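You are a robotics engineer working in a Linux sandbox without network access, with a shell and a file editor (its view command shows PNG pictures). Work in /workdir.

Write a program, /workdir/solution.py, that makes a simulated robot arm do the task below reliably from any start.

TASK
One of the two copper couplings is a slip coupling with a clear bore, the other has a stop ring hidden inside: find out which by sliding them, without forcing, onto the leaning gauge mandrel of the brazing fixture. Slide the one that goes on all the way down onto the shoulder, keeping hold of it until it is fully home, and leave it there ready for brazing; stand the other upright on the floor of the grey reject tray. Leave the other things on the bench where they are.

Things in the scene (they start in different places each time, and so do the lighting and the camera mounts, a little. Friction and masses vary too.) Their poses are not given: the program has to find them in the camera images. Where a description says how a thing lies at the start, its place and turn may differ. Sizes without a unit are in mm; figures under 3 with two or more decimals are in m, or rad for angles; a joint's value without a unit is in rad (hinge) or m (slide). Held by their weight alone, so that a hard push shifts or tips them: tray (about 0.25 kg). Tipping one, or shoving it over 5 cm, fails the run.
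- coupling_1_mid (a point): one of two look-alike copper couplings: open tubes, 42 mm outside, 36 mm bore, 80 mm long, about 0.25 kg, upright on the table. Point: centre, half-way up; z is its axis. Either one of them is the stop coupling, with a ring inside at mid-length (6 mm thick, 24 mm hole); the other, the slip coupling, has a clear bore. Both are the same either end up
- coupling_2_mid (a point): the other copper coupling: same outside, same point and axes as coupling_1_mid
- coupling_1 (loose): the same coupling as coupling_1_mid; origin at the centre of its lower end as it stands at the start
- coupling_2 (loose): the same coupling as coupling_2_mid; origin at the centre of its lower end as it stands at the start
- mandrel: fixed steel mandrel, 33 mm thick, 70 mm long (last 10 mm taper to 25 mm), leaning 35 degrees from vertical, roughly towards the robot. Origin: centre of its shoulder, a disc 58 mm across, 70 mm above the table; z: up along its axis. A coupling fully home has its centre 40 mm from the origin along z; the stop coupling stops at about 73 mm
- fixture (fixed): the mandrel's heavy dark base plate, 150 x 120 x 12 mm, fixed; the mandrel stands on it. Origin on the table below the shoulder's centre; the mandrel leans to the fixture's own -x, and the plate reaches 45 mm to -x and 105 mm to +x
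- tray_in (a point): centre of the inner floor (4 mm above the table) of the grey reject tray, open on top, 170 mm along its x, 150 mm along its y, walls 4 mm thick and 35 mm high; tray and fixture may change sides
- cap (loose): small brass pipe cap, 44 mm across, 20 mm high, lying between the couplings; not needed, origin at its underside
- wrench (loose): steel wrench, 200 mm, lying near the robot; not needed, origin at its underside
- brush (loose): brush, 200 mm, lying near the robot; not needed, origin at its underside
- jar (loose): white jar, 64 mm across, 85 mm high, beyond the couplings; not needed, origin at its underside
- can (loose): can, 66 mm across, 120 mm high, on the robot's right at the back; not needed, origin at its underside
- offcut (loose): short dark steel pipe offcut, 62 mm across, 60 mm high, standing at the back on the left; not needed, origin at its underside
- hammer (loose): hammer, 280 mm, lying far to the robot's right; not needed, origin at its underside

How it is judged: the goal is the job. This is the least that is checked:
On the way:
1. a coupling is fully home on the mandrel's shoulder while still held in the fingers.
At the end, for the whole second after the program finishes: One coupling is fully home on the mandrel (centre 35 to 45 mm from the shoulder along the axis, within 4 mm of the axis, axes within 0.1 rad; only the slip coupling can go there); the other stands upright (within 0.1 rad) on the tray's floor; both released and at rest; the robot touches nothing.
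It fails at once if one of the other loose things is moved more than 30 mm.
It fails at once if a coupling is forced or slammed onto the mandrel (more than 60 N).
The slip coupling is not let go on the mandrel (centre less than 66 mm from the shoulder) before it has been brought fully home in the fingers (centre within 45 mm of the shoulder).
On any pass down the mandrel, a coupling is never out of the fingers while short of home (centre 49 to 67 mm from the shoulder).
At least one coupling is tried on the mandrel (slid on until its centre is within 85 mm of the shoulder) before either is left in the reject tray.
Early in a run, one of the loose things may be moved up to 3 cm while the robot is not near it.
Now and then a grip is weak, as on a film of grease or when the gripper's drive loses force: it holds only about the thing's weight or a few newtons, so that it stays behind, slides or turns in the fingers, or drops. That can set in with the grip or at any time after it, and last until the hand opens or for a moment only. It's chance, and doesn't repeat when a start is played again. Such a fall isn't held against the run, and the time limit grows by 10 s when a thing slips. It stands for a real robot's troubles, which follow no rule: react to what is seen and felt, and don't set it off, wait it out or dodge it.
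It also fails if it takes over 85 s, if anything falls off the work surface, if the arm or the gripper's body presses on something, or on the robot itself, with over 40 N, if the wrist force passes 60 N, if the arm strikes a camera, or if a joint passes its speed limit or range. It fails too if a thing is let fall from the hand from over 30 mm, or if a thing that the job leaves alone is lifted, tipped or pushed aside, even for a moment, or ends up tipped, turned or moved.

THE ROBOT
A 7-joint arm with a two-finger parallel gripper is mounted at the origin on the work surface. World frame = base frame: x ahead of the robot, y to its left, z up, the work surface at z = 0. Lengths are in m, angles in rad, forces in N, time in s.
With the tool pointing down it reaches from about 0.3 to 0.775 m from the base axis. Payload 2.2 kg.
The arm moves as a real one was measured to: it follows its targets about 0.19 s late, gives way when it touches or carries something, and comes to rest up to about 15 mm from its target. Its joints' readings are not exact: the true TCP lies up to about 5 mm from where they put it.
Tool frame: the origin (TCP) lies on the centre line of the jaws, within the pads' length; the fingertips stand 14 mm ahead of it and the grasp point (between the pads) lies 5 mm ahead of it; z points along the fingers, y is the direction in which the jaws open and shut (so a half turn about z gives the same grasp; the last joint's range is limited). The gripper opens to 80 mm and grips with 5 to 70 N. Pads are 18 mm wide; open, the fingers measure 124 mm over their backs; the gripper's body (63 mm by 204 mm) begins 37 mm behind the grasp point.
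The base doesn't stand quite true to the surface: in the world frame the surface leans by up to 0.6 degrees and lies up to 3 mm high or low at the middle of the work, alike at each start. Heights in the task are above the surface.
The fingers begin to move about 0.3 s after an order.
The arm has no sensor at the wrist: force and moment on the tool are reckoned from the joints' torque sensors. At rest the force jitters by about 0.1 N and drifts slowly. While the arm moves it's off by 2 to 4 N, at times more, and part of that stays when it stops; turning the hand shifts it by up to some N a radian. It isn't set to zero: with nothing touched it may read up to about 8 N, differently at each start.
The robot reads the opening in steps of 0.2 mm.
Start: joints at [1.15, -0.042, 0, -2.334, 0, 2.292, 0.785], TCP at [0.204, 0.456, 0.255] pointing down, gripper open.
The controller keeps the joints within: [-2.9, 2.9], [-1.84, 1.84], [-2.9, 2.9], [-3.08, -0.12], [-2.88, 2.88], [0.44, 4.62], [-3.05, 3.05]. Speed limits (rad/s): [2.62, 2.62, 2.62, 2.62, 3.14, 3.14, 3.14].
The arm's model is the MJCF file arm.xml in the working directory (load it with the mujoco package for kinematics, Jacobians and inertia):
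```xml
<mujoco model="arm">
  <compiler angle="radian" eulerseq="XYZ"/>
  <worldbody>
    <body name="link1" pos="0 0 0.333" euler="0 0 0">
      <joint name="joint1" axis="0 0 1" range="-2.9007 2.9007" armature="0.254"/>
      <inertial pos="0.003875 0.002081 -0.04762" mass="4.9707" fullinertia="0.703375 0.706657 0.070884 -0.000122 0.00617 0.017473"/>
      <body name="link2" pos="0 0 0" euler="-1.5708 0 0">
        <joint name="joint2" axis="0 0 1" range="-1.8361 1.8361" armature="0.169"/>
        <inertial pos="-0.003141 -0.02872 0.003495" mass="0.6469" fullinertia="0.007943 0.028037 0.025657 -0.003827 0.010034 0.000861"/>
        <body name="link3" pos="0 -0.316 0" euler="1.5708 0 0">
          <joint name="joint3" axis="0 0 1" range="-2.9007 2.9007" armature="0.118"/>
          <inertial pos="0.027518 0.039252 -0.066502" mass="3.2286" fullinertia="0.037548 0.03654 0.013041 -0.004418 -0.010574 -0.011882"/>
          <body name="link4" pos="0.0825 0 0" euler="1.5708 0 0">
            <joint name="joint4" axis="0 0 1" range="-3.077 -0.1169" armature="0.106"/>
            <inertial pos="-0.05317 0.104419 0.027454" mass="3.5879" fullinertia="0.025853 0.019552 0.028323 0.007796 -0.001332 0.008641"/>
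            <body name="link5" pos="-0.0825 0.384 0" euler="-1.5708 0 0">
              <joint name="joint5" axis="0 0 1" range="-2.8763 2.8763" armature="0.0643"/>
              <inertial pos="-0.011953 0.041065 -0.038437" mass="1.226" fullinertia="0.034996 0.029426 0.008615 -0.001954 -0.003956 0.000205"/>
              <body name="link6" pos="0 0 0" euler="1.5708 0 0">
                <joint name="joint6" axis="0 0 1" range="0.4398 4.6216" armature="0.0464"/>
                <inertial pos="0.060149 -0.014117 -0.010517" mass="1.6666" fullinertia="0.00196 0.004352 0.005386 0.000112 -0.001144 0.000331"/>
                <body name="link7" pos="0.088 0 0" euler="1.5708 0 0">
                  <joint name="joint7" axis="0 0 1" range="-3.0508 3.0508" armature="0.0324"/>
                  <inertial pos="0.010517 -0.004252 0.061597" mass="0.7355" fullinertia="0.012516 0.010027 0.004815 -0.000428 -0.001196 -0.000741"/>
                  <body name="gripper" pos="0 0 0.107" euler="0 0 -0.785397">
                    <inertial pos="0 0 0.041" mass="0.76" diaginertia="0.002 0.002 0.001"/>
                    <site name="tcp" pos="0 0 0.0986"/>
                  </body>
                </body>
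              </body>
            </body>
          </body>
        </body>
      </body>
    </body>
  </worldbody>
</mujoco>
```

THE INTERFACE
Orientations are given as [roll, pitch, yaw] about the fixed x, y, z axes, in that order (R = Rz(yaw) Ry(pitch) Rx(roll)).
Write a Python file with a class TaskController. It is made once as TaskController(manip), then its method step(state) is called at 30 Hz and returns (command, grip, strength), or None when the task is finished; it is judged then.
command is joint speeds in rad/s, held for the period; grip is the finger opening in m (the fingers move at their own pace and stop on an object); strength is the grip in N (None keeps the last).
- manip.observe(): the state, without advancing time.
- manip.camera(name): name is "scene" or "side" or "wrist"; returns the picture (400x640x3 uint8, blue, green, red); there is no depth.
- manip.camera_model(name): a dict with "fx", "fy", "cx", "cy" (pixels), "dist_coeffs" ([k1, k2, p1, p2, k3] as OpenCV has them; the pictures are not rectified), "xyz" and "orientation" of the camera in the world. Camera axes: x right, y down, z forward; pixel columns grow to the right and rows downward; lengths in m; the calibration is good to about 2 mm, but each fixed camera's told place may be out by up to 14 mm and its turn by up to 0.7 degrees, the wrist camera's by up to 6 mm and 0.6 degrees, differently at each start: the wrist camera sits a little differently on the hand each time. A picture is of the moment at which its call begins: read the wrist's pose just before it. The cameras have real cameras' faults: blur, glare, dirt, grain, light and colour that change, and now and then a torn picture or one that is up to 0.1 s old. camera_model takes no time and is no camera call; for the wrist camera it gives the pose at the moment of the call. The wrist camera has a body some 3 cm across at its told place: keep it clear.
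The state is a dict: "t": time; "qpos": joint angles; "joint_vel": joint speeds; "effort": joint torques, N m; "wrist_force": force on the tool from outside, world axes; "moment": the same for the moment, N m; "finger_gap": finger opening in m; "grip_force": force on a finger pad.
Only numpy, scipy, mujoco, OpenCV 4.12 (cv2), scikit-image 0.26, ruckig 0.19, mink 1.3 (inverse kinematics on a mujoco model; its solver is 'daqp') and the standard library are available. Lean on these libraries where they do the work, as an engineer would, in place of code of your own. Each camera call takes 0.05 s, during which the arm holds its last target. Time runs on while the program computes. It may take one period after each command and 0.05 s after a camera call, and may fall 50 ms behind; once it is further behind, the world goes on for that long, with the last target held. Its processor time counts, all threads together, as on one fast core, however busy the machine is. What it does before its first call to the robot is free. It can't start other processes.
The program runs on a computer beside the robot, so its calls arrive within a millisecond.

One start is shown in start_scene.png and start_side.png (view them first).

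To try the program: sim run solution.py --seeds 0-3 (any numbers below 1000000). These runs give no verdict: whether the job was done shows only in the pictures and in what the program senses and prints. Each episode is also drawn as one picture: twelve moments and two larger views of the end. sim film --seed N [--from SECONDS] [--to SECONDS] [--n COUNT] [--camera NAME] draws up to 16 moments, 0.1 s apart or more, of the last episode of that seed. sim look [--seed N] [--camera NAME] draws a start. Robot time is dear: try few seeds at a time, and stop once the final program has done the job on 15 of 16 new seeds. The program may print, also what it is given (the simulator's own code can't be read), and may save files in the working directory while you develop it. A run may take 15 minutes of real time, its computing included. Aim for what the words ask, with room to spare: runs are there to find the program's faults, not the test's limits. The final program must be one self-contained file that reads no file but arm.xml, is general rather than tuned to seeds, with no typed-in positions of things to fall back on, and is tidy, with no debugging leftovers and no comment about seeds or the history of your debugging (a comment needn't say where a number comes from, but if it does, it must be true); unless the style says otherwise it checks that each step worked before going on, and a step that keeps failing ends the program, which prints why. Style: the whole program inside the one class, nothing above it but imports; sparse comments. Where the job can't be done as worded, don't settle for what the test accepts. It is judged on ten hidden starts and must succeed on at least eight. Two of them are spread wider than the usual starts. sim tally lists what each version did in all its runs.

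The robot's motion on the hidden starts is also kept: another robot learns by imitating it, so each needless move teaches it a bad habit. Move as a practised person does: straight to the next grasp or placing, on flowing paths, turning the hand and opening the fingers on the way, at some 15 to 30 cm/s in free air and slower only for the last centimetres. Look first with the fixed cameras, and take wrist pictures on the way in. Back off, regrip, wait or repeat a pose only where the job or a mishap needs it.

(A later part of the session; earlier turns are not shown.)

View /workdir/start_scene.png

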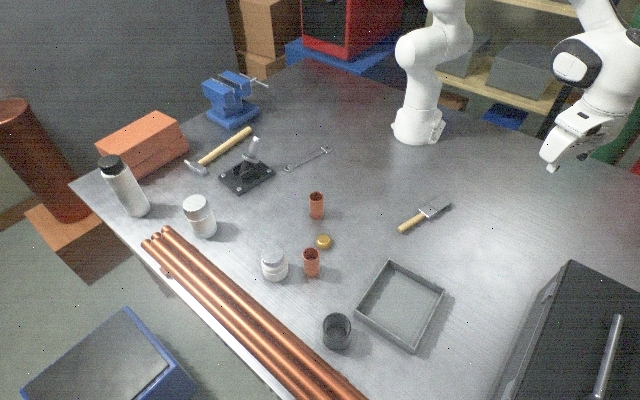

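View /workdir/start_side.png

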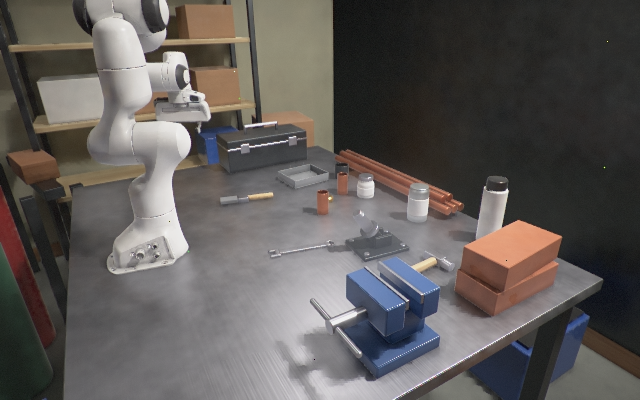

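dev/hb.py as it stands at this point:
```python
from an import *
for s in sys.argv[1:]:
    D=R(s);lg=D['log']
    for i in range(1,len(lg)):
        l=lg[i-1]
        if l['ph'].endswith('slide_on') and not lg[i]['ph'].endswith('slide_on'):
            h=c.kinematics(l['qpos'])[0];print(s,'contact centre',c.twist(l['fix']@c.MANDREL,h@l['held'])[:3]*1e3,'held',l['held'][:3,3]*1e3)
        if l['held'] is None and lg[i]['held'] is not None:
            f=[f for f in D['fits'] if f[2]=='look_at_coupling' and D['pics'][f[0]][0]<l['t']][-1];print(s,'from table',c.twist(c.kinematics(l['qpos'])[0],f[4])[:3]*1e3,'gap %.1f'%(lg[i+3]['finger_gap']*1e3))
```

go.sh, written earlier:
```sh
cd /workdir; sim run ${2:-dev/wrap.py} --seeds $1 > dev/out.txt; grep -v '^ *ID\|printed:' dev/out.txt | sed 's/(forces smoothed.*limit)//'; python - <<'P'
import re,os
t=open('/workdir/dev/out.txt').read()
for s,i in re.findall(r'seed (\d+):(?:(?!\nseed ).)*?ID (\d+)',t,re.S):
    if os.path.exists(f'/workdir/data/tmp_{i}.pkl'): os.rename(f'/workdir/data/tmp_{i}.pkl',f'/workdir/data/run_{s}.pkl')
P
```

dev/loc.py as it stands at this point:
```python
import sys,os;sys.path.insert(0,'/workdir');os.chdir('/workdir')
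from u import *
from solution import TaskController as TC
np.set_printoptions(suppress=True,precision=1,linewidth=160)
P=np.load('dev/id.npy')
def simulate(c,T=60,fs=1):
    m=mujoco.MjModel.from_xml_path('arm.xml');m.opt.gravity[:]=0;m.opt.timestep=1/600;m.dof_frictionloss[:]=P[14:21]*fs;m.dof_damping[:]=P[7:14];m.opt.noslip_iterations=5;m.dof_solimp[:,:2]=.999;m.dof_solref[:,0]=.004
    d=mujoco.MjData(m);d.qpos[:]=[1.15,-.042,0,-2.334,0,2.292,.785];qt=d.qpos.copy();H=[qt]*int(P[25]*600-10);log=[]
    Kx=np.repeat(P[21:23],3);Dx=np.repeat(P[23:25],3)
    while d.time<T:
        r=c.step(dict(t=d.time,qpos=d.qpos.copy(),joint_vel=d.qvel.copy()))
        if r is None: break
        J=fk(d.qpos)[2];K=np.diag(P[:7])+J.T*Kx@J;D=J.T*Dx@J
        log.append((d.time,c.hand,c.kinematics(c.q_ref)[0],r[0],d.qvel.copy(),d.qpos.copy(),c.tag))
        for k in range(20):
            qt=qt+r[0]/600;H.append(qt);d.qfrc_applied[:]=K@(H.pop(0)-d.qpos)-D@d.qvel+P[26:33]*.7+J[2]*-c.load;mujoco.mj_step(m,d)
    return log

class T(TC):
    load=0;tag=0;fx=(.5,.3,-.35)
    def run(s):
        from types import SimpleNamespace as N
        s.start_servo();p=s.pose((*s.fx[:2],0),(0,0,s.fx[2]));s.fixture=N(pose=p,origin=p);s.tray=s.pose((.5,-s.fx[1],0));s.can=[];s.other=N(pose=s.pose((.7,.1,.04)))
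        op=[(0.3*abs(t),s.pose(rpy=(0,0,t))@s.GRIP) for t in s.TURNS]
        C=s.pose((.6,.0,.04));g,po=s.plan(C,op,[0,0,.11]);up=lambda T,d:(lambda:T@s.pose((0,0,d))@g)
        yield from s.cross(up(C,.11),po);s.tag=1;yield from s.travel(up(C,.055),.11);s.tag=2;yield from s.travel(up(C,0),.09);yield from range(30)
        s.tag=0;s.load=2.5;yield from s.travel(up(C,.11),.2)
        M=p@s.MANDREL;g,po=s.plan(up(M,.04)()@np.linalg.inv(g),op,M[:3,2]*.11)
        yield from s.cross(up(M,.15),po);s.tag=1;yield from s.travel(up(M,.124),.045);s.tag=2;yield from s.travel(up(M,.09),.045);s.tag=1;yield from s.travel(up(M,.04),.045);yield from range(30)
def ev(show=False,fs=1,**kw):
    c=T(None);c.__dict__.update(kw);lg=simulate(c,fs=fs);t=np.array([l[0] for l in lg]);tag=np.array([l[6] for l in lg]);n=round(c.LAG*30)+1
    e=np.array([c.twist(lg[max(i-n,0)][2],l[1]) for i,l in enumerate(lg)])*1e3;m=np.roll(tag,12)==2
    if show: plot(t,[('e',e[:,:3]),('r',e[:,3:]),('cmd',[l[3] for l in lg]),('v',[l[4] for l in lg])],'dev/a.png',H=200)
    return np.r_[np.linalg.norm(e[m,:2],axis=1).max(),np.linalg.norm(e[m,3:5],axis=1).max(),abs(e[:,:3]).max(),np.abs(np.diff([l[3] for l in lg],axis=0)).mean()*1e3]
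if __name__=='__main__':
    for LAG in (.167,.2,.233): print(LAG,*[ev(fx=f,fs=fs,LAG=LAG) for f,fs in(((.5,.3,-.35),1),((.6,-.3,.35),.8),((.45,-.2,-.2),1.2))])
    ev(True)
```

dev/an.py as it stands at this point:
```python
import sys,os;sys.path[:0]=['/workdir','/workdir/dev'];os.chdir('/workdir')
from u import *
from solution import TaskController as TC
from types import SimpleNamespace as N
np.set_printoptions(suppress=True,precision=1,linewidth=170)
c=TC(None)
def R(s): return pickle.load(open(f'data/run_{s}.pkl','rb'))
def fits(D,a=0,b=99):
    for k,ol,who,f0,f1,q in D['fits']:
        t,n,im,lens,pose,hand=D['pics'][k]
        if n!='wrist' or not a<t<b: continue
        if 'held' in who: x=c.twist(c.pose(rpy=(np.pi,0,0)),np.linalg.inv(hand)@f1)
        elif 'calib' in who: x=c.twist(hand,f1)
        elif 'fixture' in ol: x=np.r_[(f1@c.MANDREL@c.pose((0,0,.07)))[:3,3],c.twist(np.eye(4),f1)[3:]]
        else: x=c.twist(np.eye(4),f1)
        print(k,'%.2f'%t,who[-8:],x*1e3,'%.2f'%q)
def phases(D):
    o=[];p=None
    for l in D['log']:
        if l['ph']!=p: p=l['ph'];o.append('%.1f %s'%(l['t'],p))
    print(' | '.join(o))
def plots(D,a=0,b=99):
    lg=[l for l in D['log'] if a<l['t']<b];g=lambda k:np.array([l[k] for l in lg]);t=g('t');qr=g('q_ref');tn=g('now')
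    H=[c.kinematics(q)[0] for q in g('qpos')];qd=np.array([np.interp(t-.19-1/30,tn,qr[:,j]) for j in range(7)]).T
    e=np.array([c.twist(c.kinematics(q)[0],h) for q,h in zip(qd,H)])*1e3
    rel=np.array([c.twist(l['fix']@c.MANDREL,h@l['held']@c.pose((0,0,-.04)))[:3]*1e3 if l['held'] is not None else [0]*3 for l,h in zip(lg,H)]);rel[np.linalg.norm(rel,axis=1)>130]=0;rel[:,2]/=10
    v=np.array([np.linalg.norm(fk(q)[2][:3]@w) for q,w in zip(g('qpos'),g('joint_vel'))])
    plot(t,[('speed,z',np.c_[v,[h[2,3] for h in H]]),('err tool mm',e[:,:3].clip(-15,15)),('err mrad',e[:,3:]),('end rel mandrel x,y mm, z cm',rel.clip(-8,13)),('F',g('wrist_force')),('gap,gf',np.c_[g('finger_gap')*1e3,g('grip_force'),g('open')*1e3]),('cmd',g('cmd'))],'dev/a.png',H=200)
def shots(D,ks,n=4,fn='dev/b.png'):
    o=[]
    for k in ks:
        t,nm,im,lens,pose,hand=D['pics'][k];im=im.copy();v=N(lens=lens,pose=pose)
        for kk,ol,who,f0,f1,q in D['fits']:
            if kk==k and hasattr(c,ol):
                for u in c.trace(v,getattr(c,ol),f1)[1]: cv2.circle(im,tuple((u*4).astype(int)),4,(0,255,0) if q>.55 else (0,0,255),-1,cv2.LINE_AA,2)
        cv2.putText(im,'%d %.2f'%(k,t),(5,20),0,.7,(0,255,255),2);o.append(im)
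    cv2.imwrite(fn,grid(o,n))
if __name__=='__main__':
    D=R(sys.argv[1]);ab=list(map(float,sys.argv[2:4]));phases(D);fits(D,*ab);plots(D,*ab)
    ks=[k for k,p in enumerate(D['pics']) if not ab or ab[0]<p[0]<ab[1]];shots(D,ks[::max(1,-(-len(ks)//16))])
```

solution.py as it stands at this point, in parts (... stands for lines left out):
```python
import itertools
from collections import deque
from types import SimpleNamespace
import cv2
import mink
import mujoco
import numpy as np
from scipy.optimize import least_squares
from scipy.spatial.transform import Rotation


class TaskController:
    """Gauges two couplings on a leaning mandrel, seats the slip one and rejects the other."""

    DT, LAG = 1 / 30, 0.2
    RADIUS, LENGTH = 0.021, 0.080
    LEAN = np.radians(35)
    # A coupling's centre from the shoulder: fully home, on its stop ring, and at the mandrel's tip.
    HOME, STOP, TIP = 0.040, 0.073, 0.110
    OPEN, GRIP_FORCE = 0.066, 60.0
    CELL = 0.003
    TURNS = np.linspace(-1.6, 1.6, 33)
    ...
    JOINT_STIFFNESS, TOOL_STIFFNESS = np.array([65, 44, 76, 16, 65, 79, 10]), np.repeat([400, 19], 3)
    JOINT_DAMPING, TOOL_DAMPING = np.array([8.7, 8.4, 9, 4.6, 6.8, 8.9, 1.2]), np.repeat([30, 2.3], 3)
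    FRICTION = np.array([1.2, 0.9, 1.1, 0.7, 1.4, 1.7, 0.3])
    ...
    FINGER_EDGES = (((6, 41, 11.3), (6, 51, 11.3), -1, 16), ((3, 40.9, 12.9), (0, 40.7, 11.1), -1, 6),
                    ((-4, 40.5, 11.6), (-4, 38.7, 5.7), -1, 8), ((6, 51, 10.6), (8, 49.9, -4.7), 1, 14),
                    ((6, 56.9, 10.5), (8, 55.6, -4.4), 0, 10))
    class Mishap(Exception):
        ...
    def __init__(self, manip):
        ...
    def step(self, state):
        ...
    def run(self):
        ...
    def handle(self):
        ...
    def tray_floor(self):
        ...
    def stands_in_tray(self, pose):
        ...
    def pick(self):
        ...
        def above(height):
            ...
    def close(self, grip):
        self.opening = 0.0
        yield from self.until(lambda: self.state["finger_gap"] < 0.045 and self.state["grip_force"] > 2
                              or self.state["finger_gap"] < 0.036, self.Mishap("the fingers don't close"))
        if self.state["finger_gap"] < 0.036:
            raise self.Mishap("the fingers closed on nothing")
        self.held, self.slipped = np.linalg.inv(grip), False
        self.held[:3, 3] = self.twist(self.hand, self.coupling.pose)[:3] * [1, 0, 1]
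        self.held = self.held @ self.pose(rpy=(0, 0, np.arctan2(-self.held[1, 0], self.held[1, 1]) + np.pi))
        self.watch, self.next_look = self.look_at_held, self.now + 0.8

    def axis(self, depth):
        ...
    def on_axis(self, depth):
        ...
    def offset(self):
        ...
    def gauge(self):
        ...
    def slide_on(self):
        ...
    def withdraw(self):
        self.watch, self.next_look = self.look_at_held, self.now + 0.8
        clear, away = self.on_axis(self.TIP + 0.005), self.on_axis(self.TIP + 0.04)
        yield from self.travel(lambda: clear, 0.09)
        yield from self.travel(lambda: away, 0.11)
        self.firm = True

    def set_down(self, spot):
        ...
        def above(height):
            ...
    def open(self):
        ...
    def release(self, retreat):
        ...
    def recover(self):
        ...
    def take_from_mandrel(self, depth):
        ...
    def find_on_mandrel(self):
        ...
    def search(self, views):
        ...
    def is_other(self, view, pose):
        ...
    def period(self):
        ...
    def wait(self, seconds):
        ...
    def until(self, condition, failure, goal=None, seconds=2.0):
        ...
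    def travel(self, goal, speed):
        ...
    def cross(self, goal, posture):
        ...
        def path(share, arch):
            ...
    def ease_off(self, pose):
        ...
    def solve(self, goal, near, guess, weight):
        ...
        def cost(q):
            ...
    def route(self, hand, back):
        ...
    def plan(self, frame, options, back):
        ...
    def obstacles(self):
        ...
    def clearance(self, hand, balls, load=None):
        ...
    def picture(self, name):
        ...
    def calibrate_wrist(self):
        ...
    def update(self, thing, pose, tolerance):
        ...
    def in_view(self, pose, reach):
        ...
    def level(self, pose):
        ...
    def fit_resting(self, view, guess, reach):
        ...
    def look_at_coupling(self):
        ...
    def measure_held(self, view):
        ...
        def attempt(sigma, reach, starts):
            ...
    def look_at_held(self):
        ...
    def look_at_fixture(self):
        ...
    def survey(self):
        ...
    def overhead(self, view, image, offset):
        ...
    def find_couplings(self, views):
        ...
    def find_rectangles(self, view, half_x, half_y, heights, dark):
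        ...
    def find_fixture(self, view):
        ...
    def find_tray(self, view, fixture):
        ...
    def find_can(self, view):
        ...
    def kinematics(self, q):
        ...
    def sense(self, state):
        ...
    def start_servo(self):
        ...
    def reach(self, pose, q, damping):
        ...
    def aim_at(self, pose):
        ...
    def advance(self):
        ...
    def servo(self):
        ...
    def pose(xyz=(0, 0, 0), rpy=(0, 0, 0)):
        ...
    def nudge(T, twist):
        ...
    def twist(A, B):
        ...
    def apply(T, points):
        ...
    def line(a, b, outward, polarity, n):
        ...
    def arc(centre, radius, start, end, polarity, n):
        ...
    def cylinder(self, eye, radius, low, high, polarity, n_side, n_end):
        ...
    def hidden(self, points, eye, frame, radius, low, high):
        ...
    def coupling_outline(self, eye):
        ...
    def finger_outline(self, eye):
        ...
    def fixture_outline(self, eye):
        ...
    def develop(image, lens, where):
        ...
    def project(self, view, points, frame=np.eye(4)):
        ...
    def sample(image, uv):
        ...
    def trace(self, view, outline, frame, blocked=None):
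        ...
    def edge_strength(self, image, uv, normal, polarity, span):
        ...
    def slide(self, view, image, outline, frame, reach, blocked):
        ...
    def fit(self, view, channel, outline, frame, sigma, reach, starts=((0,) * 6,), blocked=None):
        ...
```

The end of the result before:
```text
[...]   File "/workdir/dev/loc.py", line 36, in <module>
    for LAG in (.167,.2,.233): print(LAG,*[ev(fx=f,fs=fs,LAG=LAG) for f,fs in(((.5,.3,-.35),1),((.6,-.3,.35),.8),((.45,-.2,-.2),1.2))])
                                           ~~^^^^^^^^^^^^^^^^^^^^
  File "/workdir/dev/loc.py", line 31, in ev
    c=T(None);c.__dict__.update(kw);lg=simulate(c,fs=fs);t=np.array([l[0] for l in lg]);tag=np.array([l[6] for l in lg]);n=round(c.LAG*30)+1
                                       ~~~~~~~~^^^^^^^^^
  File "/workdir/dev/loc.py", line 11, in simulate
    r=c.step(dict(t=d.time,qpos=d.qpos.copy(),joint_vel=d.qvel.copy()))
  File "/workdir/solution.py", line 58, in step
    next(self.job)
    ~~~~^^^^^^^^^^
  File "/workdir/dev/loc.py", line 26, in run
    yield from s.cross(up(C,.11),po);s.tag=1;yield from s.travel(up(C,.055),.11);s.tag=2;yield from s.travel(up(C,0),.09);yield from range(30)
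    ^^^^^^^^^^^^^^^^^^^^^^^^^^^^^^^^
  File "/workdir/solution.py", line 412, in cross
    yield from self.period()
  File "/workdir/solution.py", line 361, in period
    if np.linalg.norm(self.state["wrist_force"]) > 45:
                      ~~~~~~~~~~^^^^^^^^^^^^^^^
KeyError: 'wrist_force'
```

```bash
cd /workdir; python - <<'E'
t=open('solution.py').read()
i=t.index("        self.held, self.slipped = np.linalg.inv(grip), False");j=t.index("        self.watch, self.next_look = self.look_at_held, self.now + 0.8",i)
t=t[:i]+'''        centre = self.twist(self.hand, self.coupling.pose)[:3] * [1, 0, 1]
        self.held, self.slipped = self.pose(centre, (np.pi, np.arctan2(-grip[2, 0], -grip[2, 2]), 0)), False
'''+t[j:]
open('solution.py','w').write(t)
E
cd dev; sed -i 's/joint_vel=d.qvel.copy())/joint_vel=d.qvel.copy(),wrist_force=np.zeros(3))/' loc.py; OMP_NUM_THREADS=1 python loc.py
```

View /workdir/dev/a.png

```text
0.167 [ 2.5  2.5  8.9 12.9] [ 2.   3.6  8.1 13.1] [ 2.4  3.2  9.6 13.3]
0.2 [ 3.6  6.2  5.8 12.3] [ 3.9  4.9  6.  12.5] [ 3.5  4.3  6.  12.8]
0.233 [ 5.8 10.9 10.3 12. ] [ 6.2  8.9 10.1 12.2] [ 5.8  7.7  9.2 12.6]
```

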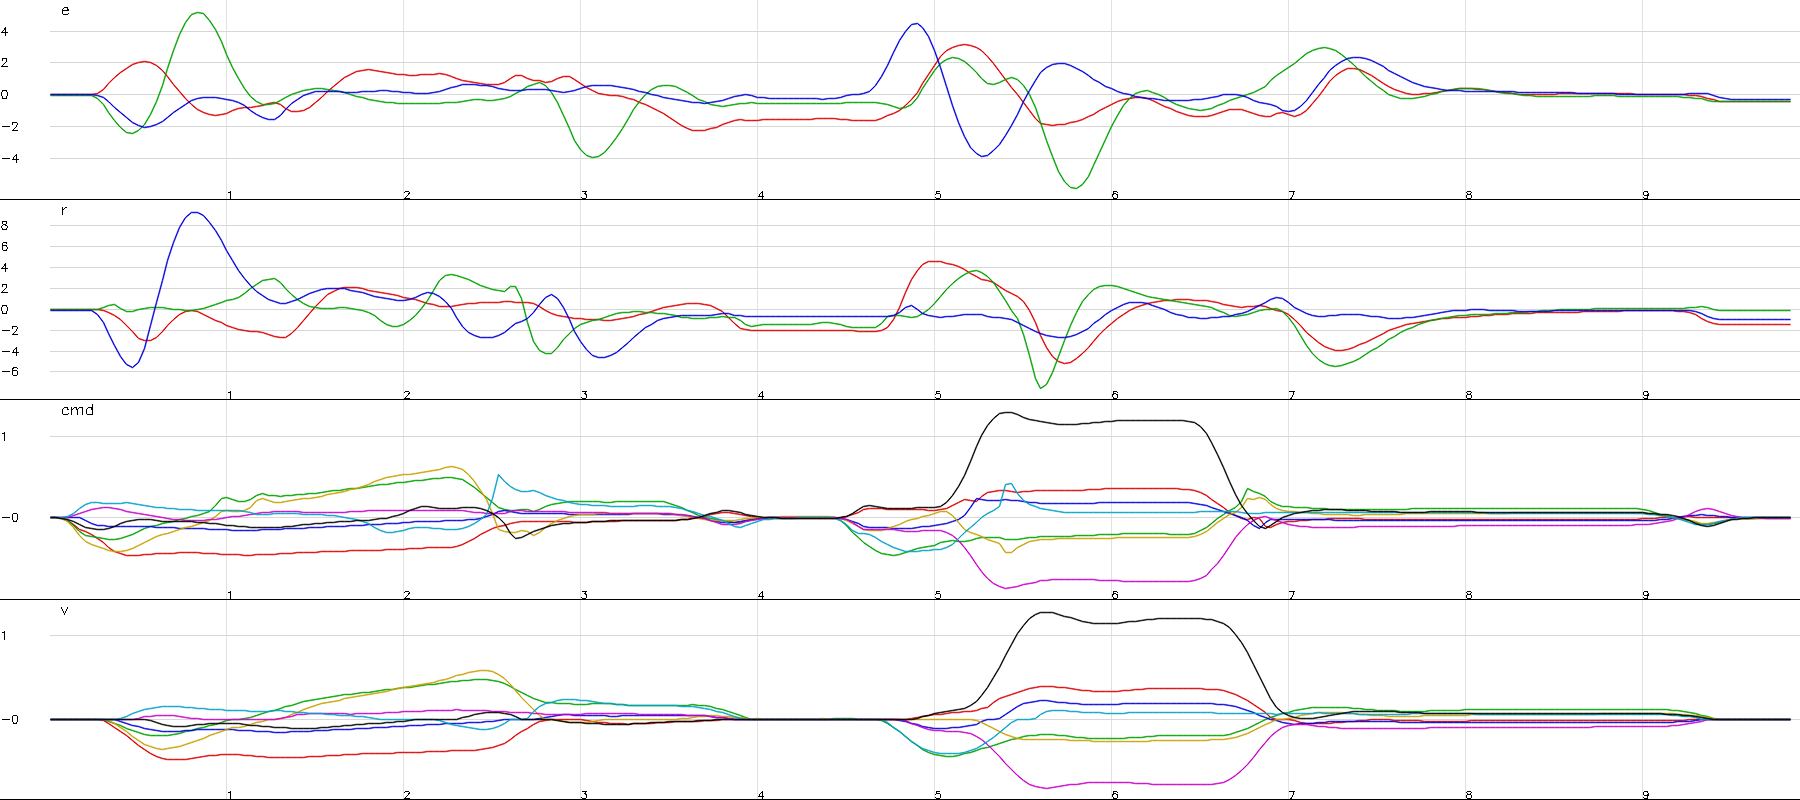

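```bash
cd /workdir; sed -i 's|np.arctan2(-grip\[2, 0\], -grip\[2, 2\])|np.arctan(grip[2, 0] / grip[2, 2])|; s|DT, LAG = 1 / 30, 0.2|DT, LAG = 1 / 30, 0.19|' solution.py; sed -i "s/'held' in who/who=='attempt'/; s/x=c.twist(c.pose(rpy=(np.pi,0,0)),np.linalg.inv(hand)@f1)/x=c.twist(f0,f1)/" dev/an.py; bash dev/go.sh 7,16,19,20; cd dev; python hb.py 7 16 19 20; python an.py 7
```

View /workdir/dev/a.png

```text
seed 7: ran (30.71 s, 0.33 s of it while the program computed)
  peaks : {'wrist_N': 40.03, 'joint_speed': 0.76}
    7.1 s: the coupling has slid -4 mm and turned -0.06 rad in the fingers.
    11.9 s: the coupling has slid 9 mm and turned 0.01 rad in the fingers.
    16.9 s: the coupling has slid -6 mm and turned -0.02 rad in the fingers.
    Done: the slip coupling is home and the stop coupling stands in the tray.
seed 16: ran (27.52 s, 0.3 s of it while the program computed)
  peaks : {'wrist_N': 16.11, 'joint_speed': 0.45}
    Done: the slip coupling is home and the stop coupling stands in the tray.
seed 19: ran (26.58 s, 0.3 s of it while the program computed)
  peaks : {'wrist_N': 16.39, 'joint_speed': 0.45}
    Done: the slip coupling is home and the stop coupling stands in the tray.
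seed 20: ran (22.03 s, 0.3 s of it while the program computed)
  peaks : {'wrist_N': 10.66, 'joint_speed': 0.43}
    7.2 s: the coupling has slid -3 mm and turned -0.07 rad in the fingers.
    Done: the slip coupling is home and the stop coupling stands in the tray.
seed 7 drawn, picture: /workdir/pics/film_34_7.png
seed 16 drawn, picture: /workdir/pics/film_34_16.png
seed 19 drawn, picture: /workdir/pics/film_34_19.png
seed 20 drawn, picture: /workdir/pics/film_34_20.png
4 run
0.0 pick/cross | 2.6 pick/travel | 3.1 pick/until | 3.4 pick/travel | 4.0 pick/until | 4.3 pick/close/until | 4.9 pick/travel | 5.5 gauge/cross | 6.5 gauge/travel | 7.2 gauge/slide_on | 8.8 take_from_mandrel/open/until | 9.3 take_from_mandrel/travel | 9.4 take_from_mandrel/wait | 9.8 take_from_mandrel/close/until | 10.4 withdraw/travel | 11.2 set_down/cross | 15.0 set_down/travel | 15.7 set_down | 16.9 set_down/release/open/until | 17.4 set_down/release/travel | 18.1 pick/cross | 19.4 pick/travel | 20.0 pick/until | 20.0 pick/travel | 20.6 pick/until | 21.0 pick/close/until | 21.6 pick/travel | 22.1 gauge/cross | 24.3 gauge/travel | 24.8 gauge/until | 25.3 gauge/slide_on | 27.8 release/open/until | 28.3 release/travel | 28.8 wait
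3 2.44 _resting [ 415.2 -105.3   37.5    0.1    0.6   -0. ] 0.96
4 2.76 _resting [ 409.1 -102.    36.2   -0.4    0.3   -0. ] 0.65
5 3.08 _resting [ 402.5 -101.    34.4   -0.2    0.6   -0. ] 0.93
6 3.39 _resting [ 403.7 -100.7   37.2   -1.     0.7   -0. ] 0.89
7 3.71 _resting [405.4 -99.9  38.6  -1.4   0.7  -0. ] 0.90
8 5.73 attempt [ 0.1 -0.2  0.2 -0.2 -8.1 -0. ] 0.98
9 6.28 attempt [ 0.1 -0.2  0.1 -0.2 -8.1 -0. ] 0.98
9 6.28 _fixture [ 419.1 -217.8  131.9   -4.8    1.  -174.1] 0.73
10 6.53 attempt [  0.1  -0.2   0.2  -0.2 -12.9  -0. ] 1.00
10 6.53 _fixture [ 416.4 -217.4  126.5   -7.2    0.3 -173.3] 0.66
11 6.78 attempt [  0.1  -0.2   2.4  -0.1 -46.   -0. ] 0.95
11 6.78 _fixture [ 415.6 -217.2  124.6   -8.     2.  -178.3] 0.74
12 7.03 attempt [  0.1  -0.1   4.3  -0.1 -60.3  -0. ] 0.93
12 7.03 _fixture [ 415.2 -217.   123.8   -5.8    2.  -181.8] 0.70
13 7.28 attempt [  0.    0.    2.1   0.1 -22.7  -0. ] 1.00
13 7.28 _fixture [ 415.8 -215.6  124.1   -7.7    1.1 -183.2] 0.68
14 7.53 attempt [ 0.   0.   1.1  0.  -6.7 -0. ] 1.00
14 7.53 _fixture [ 415.7 -215.8  124.2   -6.7    1.7 -179.9] 0.66
15 7.78 attempt [  0.1  -0.1   2.9  -0.  -25.7   0. ] 0.95
15 7.78 _fixture [ 415.9 -216.3  124.7   -5.3    2.1 -176.2] 0.69
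16 8.79 attempt [  0.1   0.2   2.4   0.2 -37.3  -0. ] 0.84
17 11.17 attempt [  0.1   1.3  -1.7   1.  -23.3   0. ] 0.67
17 11.17 attempt [ -0.    1.5   1.    1.2 -52.3   0. ] 0.64
18 11.89 attempt [  0.    1.8  -3.8   1.3 -47.1   0. ] 0.59
18 11.89 attempt [ 0.3  1.7 -8.9  1.2  6.2  0. ] 0.67
19 12.61 attempt [  0.1   0.5   3.3   0.5 -27.5   0. ] 0.75
20 13.32 attempt [ -0.    0.8   2.6   0.7 -13.4  -0. ] 0.76
21 14.04 attempt [ 0.   0.5  1.6  0.9 -5.1 -0. ] 0.85
22 14.76 attempt [  0.1   0.6   2.8   0.8 -14.9  -0. ] 0.77
23 15.47 attempt [ 0.   0.7  1.7  0.9 -5.4 -0. ] 0.74
23 15.47 attempt [  0.    0.9   7.7   1.  -49.8   0. ] 0.74
24 16.89 attempt [ 0.   0.7  3.   0.8  5.8 -0. ] 0.66
24 16.89 attempt [  0.1   0.8   6.    0.9 -15.5  -0. ] 0.75
25 18.11 release [536.7 388.1  43.6  -8.8 -11.4 622.4] 0.89
26 19.36 _resting [674.3  24.   38.2   0.1   0.4  -0. ] 0.98
27 19.68 _resting [667.5  26.4  35.9  -0.4   0.1  -0. ] 0.78
28 19.99 _resting [661.8  27.2  35.1  -0.4   0.1  -0. ] 0.84
29 20.31 _resting [663.   27.9  37.8  -1.4  -0.2  -0. ] 0.82
30 20.62 _resting [663.8  29.1  38.5  -1.2  -0.2  -0. ] 0.81
31 22.38 attempt [ -0.1  -0.2  -0.4  -0.7 -11.8   0. ] 1.00
32 22.93 attempt [ 0.  -0.3 -0.4 -0.6 -8.9  0. ] 1.00
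33 23.47 attempt [  0.   -0.2  -0.2  -0.5 -10.1  -0. ] 1.00
34 24.02 attempt [ 0.  -0.3 -0.9 -0.4 -0.2 -0. ] 0.95
34 24.02 _fixture [ 421.8 -229.2  132.    -1.    -0.8 -167.2] 0.71
35 24.57 attempt [  0.   -0.1   1.8  -0.2 -37.2  -0. ] 0.88
35 24.57 _fixture [ 418.3 -221.4  127.3   -1.7    0.8 -171.3] 0.66
36 24.82 attempt [ -0.1  -0.2   1.5  -0.3 -41.1   0. ] 1.00
36 24.82 _fixture [ 417.3 -219.2  126.5   -1.8   -0.1 -169.6] 0.67
37 25.07 attempt [  0.1  -0.1   1.4  -0.3 -37.6   0. ] 0.95
37 25.07 _fixture [ 418.6 -217.4  126.1   -6.2    0.4 -180. ] 0.65
38 25.32 attempt [  0.   -0.1   2.7  -0.1 -46.7   0. ] 0.88
38 25.32 _fixture [ 419.4 -218.   127.1   -7.2    0.7 -177.6] 0.67
39 27.77 attempt [  0.1  -0.3   2.4  -0.3 -35.6  -0. ] 0.90
40 28.79 release [ 435.2 -220.6   98.7  -79.5 -624.6 -176.7] 0.96
Traceback (most recent call last):
  File "/workdir/dev/hb.py", line 9, in <module>
    f=[f for f in D['fits'] if f[2]=='look_at_coupling' and D['pics'][f[0]][0]<l['t']][-1];print(s,'from table',c.twist(c.kinematics(l['qpos'])[0],f[4])[:3]*1e3,'gap %.1f'%(lg[i+3]['finger_gap']*1e3))
      ~~~~~~~~~~~~~~~~~~~~~~~~~~~~~~~~~~~~~~~~~~~~~~~~~~~~~~~~~~~~~~~~~~~~~~~~~~~~~~~~^^^^
IndexError: list index out of range
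```

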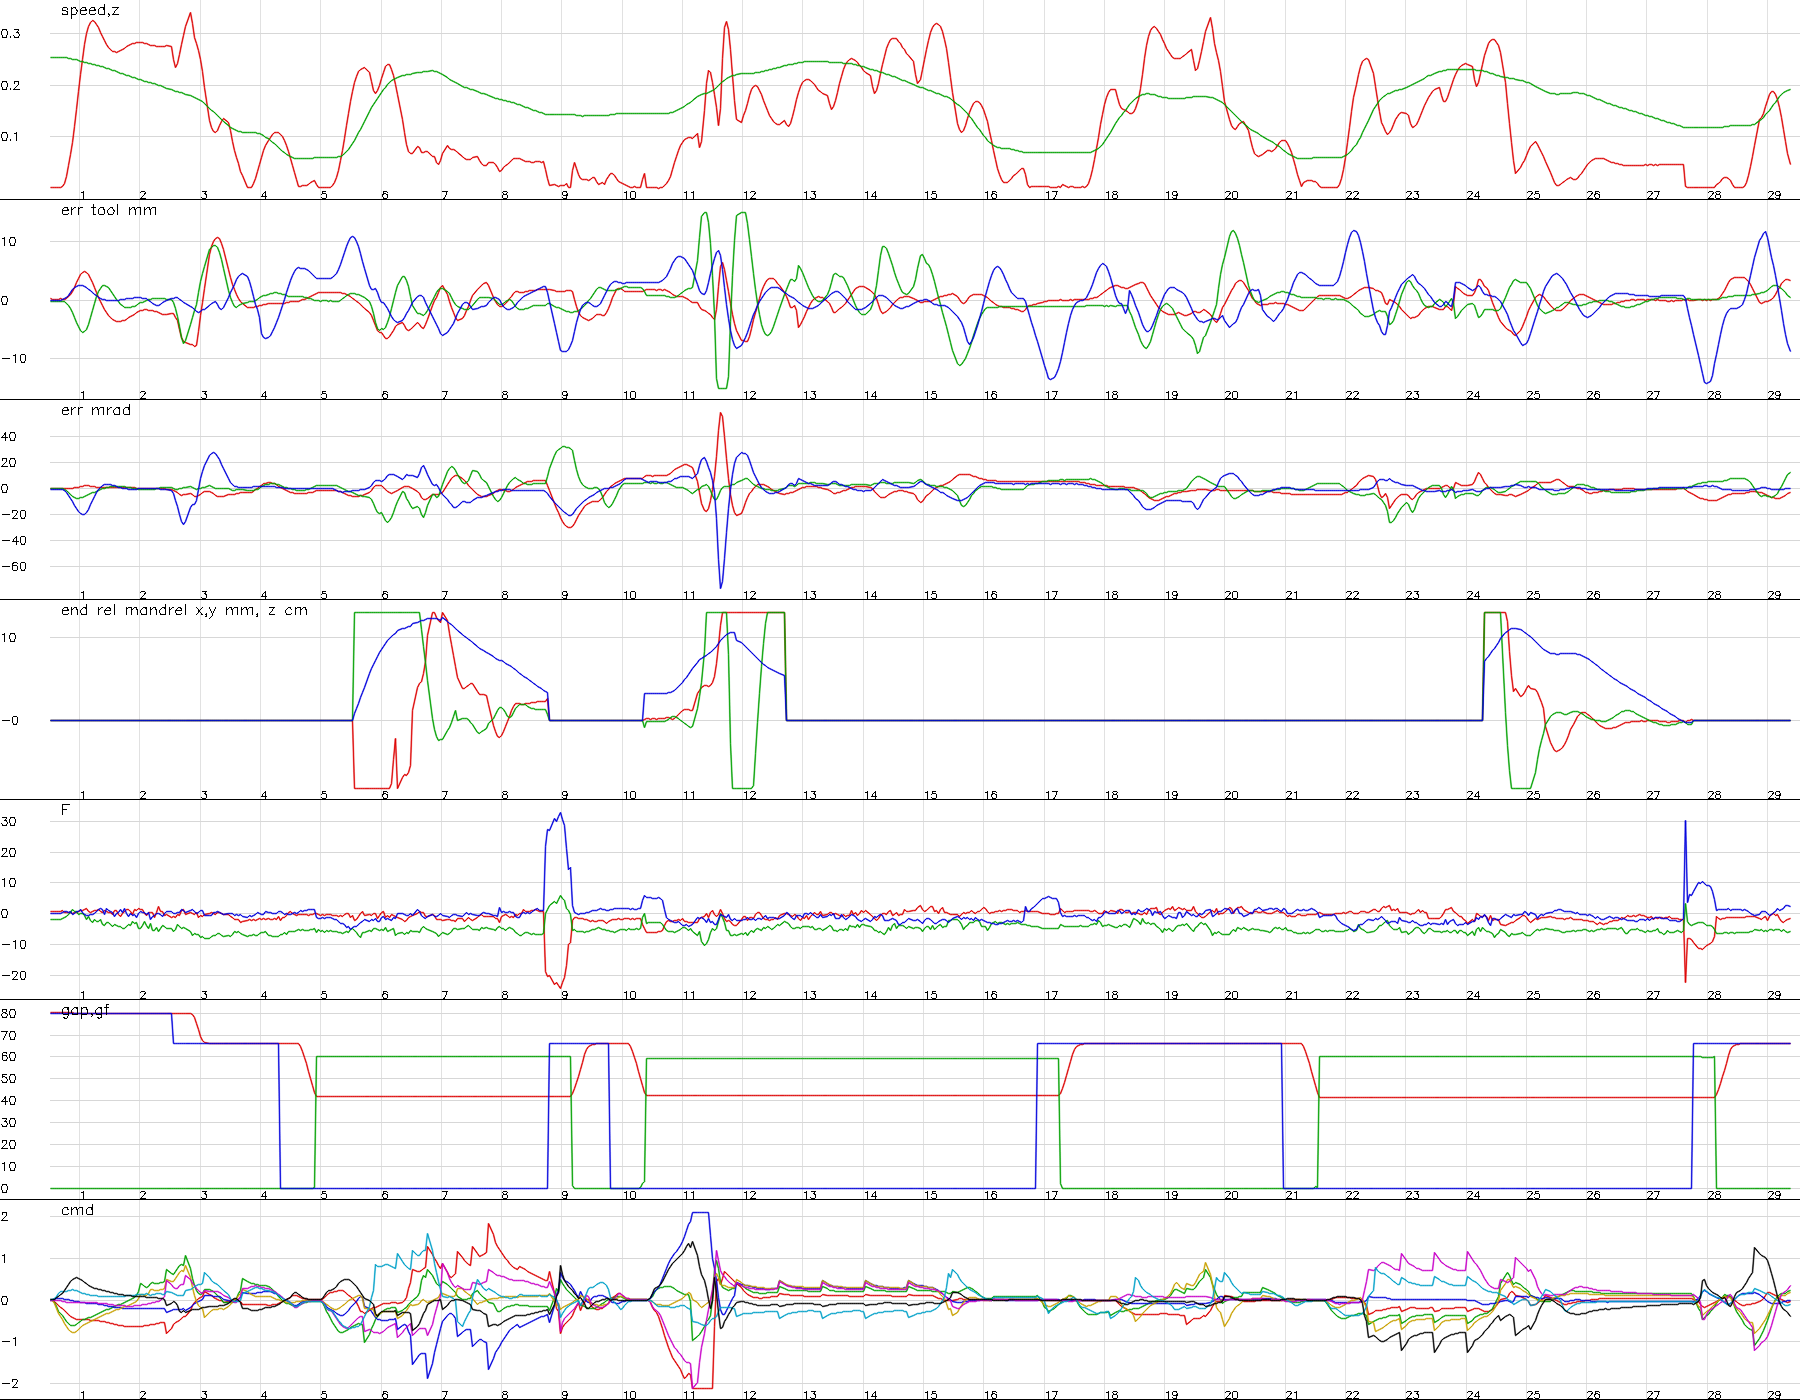

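```bash
cd /workdir/dev; cat > q.py <<'E'
from an import *
D=R(sys.argv[1]);lg=D['log'];np.set_printoptions(precision=2)
for l in lg[::8]:
    if float(sys.argv[2])<l['t']<float(sys.argv[3]): print('%.1f'%l['t'],l['q_ref'],np.linalg.svd(fk(l['q_ref'])[2]*np.array([1,1,1,.3,.3,.3])[:,None])[1][-1].round(3),l['ph'])
E
python q.py 7 5.5 12; python q.py 7 24 29; python - <<'E'
import sys;sys.path.insert(0,'/workdir/dev')
from an import *
o=[]
for s,ks in((7,(8,11,12,16,17,18,21,24,36)),(20,(10,12,14))):
    D=R(s)
    for k in ks:
        t,n,im,lens,pose,hand=D['pics'][k];v=c.develop(im,lens,pose)
        o.append(np.vstack([cv2.resize(x[170:,190:450],None,fx=1.5,fy=1.5) for x in(im,cv2.cvtColor((v.copper*500+30).clip(0,255).astype('u1'),8))]))
cv2.imwrite('dev/b.png',grid(o,6))
fits(R(20),5,11)
E
```

View /workdir/dev/b.png

```text
5.5 [ 0.07 -0.01 -0.31 -2.67 -0.    2.67  1.08] 0.091 gauge/cross
5.8 [ 0.05 -0.18 -0.37 -2.69 -0.17  2.6   1.11] 0.104 gauge/cross
6.1 [ 0.03 -0.27 -0.48 -2.76 -0.34  2.74  1.06] 0.089 gauge/cross
6.4 [ 0.03 -0.35 -0.65 -2.85 -0.54  2.96  0.98] 0.069 gauge/cross
6.7 [ 0.16 -0.32 -0.94 -2.91 -0.71  3.22  0.89] 0.048 gauge/travel
7.1 [ 0.38 -0.24 -1.18 -2.9  -0.73  3.36  0.86] 0.036 gauge/travel
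7.4 [ 0.61 -0.19 -1.37 -2.87 -0.67  3.34  0.85] 0.031 gauge/slide_on
7.7 [ 0.88 -0.17 -1.61 -2.86 -0.57  3.37  0.78] 0.026 gauge/slide_on
8.1 [ 1.22 -0.18 -1.9  -2.84 -0.41  3.4   0.65] 0.029 gauge/slide_on
8.3 [ 1.43 -0.21 -2.08 -2.82 -0.28  3.42  0.55] 0.034 gauge/slide_on
8.6 [ 1.6  -0.24 -2.21 -2.8  -0.18  3.45  0.47] 0.042 gauge/slide_on
8.9 [ 1.67 -0.27 -2.27 -2.79 -0.14  3.46  0.43] 0.046 take_from_mandrel/open/until
9.2 [ 1.6  -0.24 -2.21 -2.81 -0.18  3.45  0.47] 0.041 take_from_mandrel/open/until
9.4 [ 1.59 -0.24 -2.2  -2.81 -0.19  3.46  0.48] 0.042 take_from_mandrel/wait
9.7 [ 1.55 -0.26 -2.19 -2.83 -0.22  3.53  0.48] 0.045 take_from_mandrel/wait
10.0 [ 1.55 -0.26 -2.19 -2.84 -0.22  3.53  0.48] 0.045 take_from_mandrel/close/until
10.2 [ 1.55 -0.26 -2.19 -2.84 -0.22  3.53  0.48] 0.045 take_from_mandrel/close/until
10.5 [ 1.54 -0.25 -2.18 -2.84 -0.23  3.53  0.48] 0.044 withdraw/travel
10.8 [ 1.35 -0.2  -2.04 -2.86 -0.38  3.5   0.61] 0.034 withdraw/travel
11.0 [ 0.94 -0.14 -1.7  -2.86 -0.71  3.47  0.88] 0.023 withdraw/travel
11.4 [ 0.38 -0.23 -1.17 -2.86 -1.01  3.33  1.09] 0.032 set_down/cross
11.6 [ 0.29 -0.21 -1.06 -2.8  -0.96  3.25  1.08] 0.031 set_down/cross
11.9 [ 0.32 -0.15 -0.97 -2.71 -0.88  3.17  1.06] 0.03 set_down/cross
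24.2 [-0.21 -0.13 -0.11 -2.64  1.41  2.96 -0.77] 0.044 gauge/cross
24.5 [-0.26 -0.2  -0.12 -2.73  1.52  3.02 -0.93] 0.035 gauge/travel
24.8 [-0.26 -0.16 -0.12 -2.71  1.67  3.03 -1.07] 0.035 gauge/travel
25.2 [-0.26 -0.11 -0.11 -2.68  1.83  3.03 -1.22] 0.036 gauge/until
25.5 [-0.26 -0.1  -0.1  -2.67  1.89  3.05 -1.26] 0.035 gauge/slide_on
25.7 [-0.26 -0.06 -0.1  -2.64  1.94  3.04 -1.32] 0.036 gauge/slide_on
26.0 [-0.27 -0.01 -0.1  -2.6   2.01  3.03 -1.39] 0.038 gauge/slide_on
26.3 [-0.27  0.03 -0.1  -2.57  2.08  3.02 -1.46] 0.04 gauge/slide_on
26.5 [-0.27  0.08 -0.11 -2.53  2.13  3.01 -1.51] 0.042 gauge/slide_on
26.8 [-0.26  0.12 -0.12 -2.5   2.18  2.99 -1.56] 0.044 gauge/slide_on
27.1 [-0.26  0.17 -0.12 -2.47  2.22  2.98 -1.6 ] 0.046 gauge/slide_on
27.3 [-0.25  0.21 -0.13 -2.44  2.26  2.97 -1.63] 0.049 gauge/slide_on
27.6 [-0.24  0.25 -0.14 -2.41  2.29  2.96 -1.66] 0.051 gauge/slide_on
27.9 [-0.24  0.25 -0.14 -2.41  2.29  2.96 -1.66] 0.051 release/open/until
28.2 [-0.25  0.22 -0.13 -2.43  2.27  2.97 -1.64] 0.049 release/open/until
28.5 [-0.25  0.21 -0.13 -2.44  2.26  2.97 -1.63] 0.049 release/travel
28.7 [-0.27  0.09 -0.11 -2.53  2.15  3.   -1.53] 0.042 release/travel
8 5.47 attempt [  0.2   0.1   1.3   0.  -37.8  -0. ] 0.95
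9 6.02 attempt [  0.2   0.1   1.4   0.  -39.1  -0. ] 0.98
10 6.57 attempt [  0.2   0.2   1.2  -0.  -35.9  -0. ] 0.95
10 6.57 _fixture [ 510.1 -367.7  130.7   -1.4    0.8    0.8] 0.80
11 7.12 attempt [  0.2   0.1   3.3   0.1 -67.5   0. ] 0.95
11 7.12 _fixture [ 503.8 -366.8  124.7   -5.3    0.8   -4.7] 0.77
12 7.37 attempt [  0.2   0.    2.    0.  -19.7  -0. ] 0.97
12 7.37 _fixture [ 503.8 -367.2  124.9   -6.2   -0.1   -5.4] 0.83
13 7.62 attempt [  0.    0.2   2.2   0.3 -20.2   0. ] 0.93
13 7.62 _fixture [ 504.  -368.1  125.8   -5.6   -1.5   -1. ] 0.82
14 7.87 attempt [  0.1   0.    2.2   0.2 -21.9  -0. ] 0.95
14 7.87 _fixture [ 504.3 -367.5  125.8   -5.7   -0.2   -1.1] 0.79
15 8.12 attempt [  0.1   0.    1.3   0.1 -12.5  -0. ] 0.93
15 8.12 _fixture [ 504.3 -367.2  126.2   -7.    -0.1   -0.5] 0.75
16 8.37 attempt [ 0.1  0.   0.7  0.1 -8.  -0. ] 0.88
16 8.37 _fixture [ 504.2 -367.   125.9   -6.8   -0.3   -0.5] 0.76
17 10.18 attempt [  0.1   0.1   1.2   0.  -20.2  -0. ] 0.82
```

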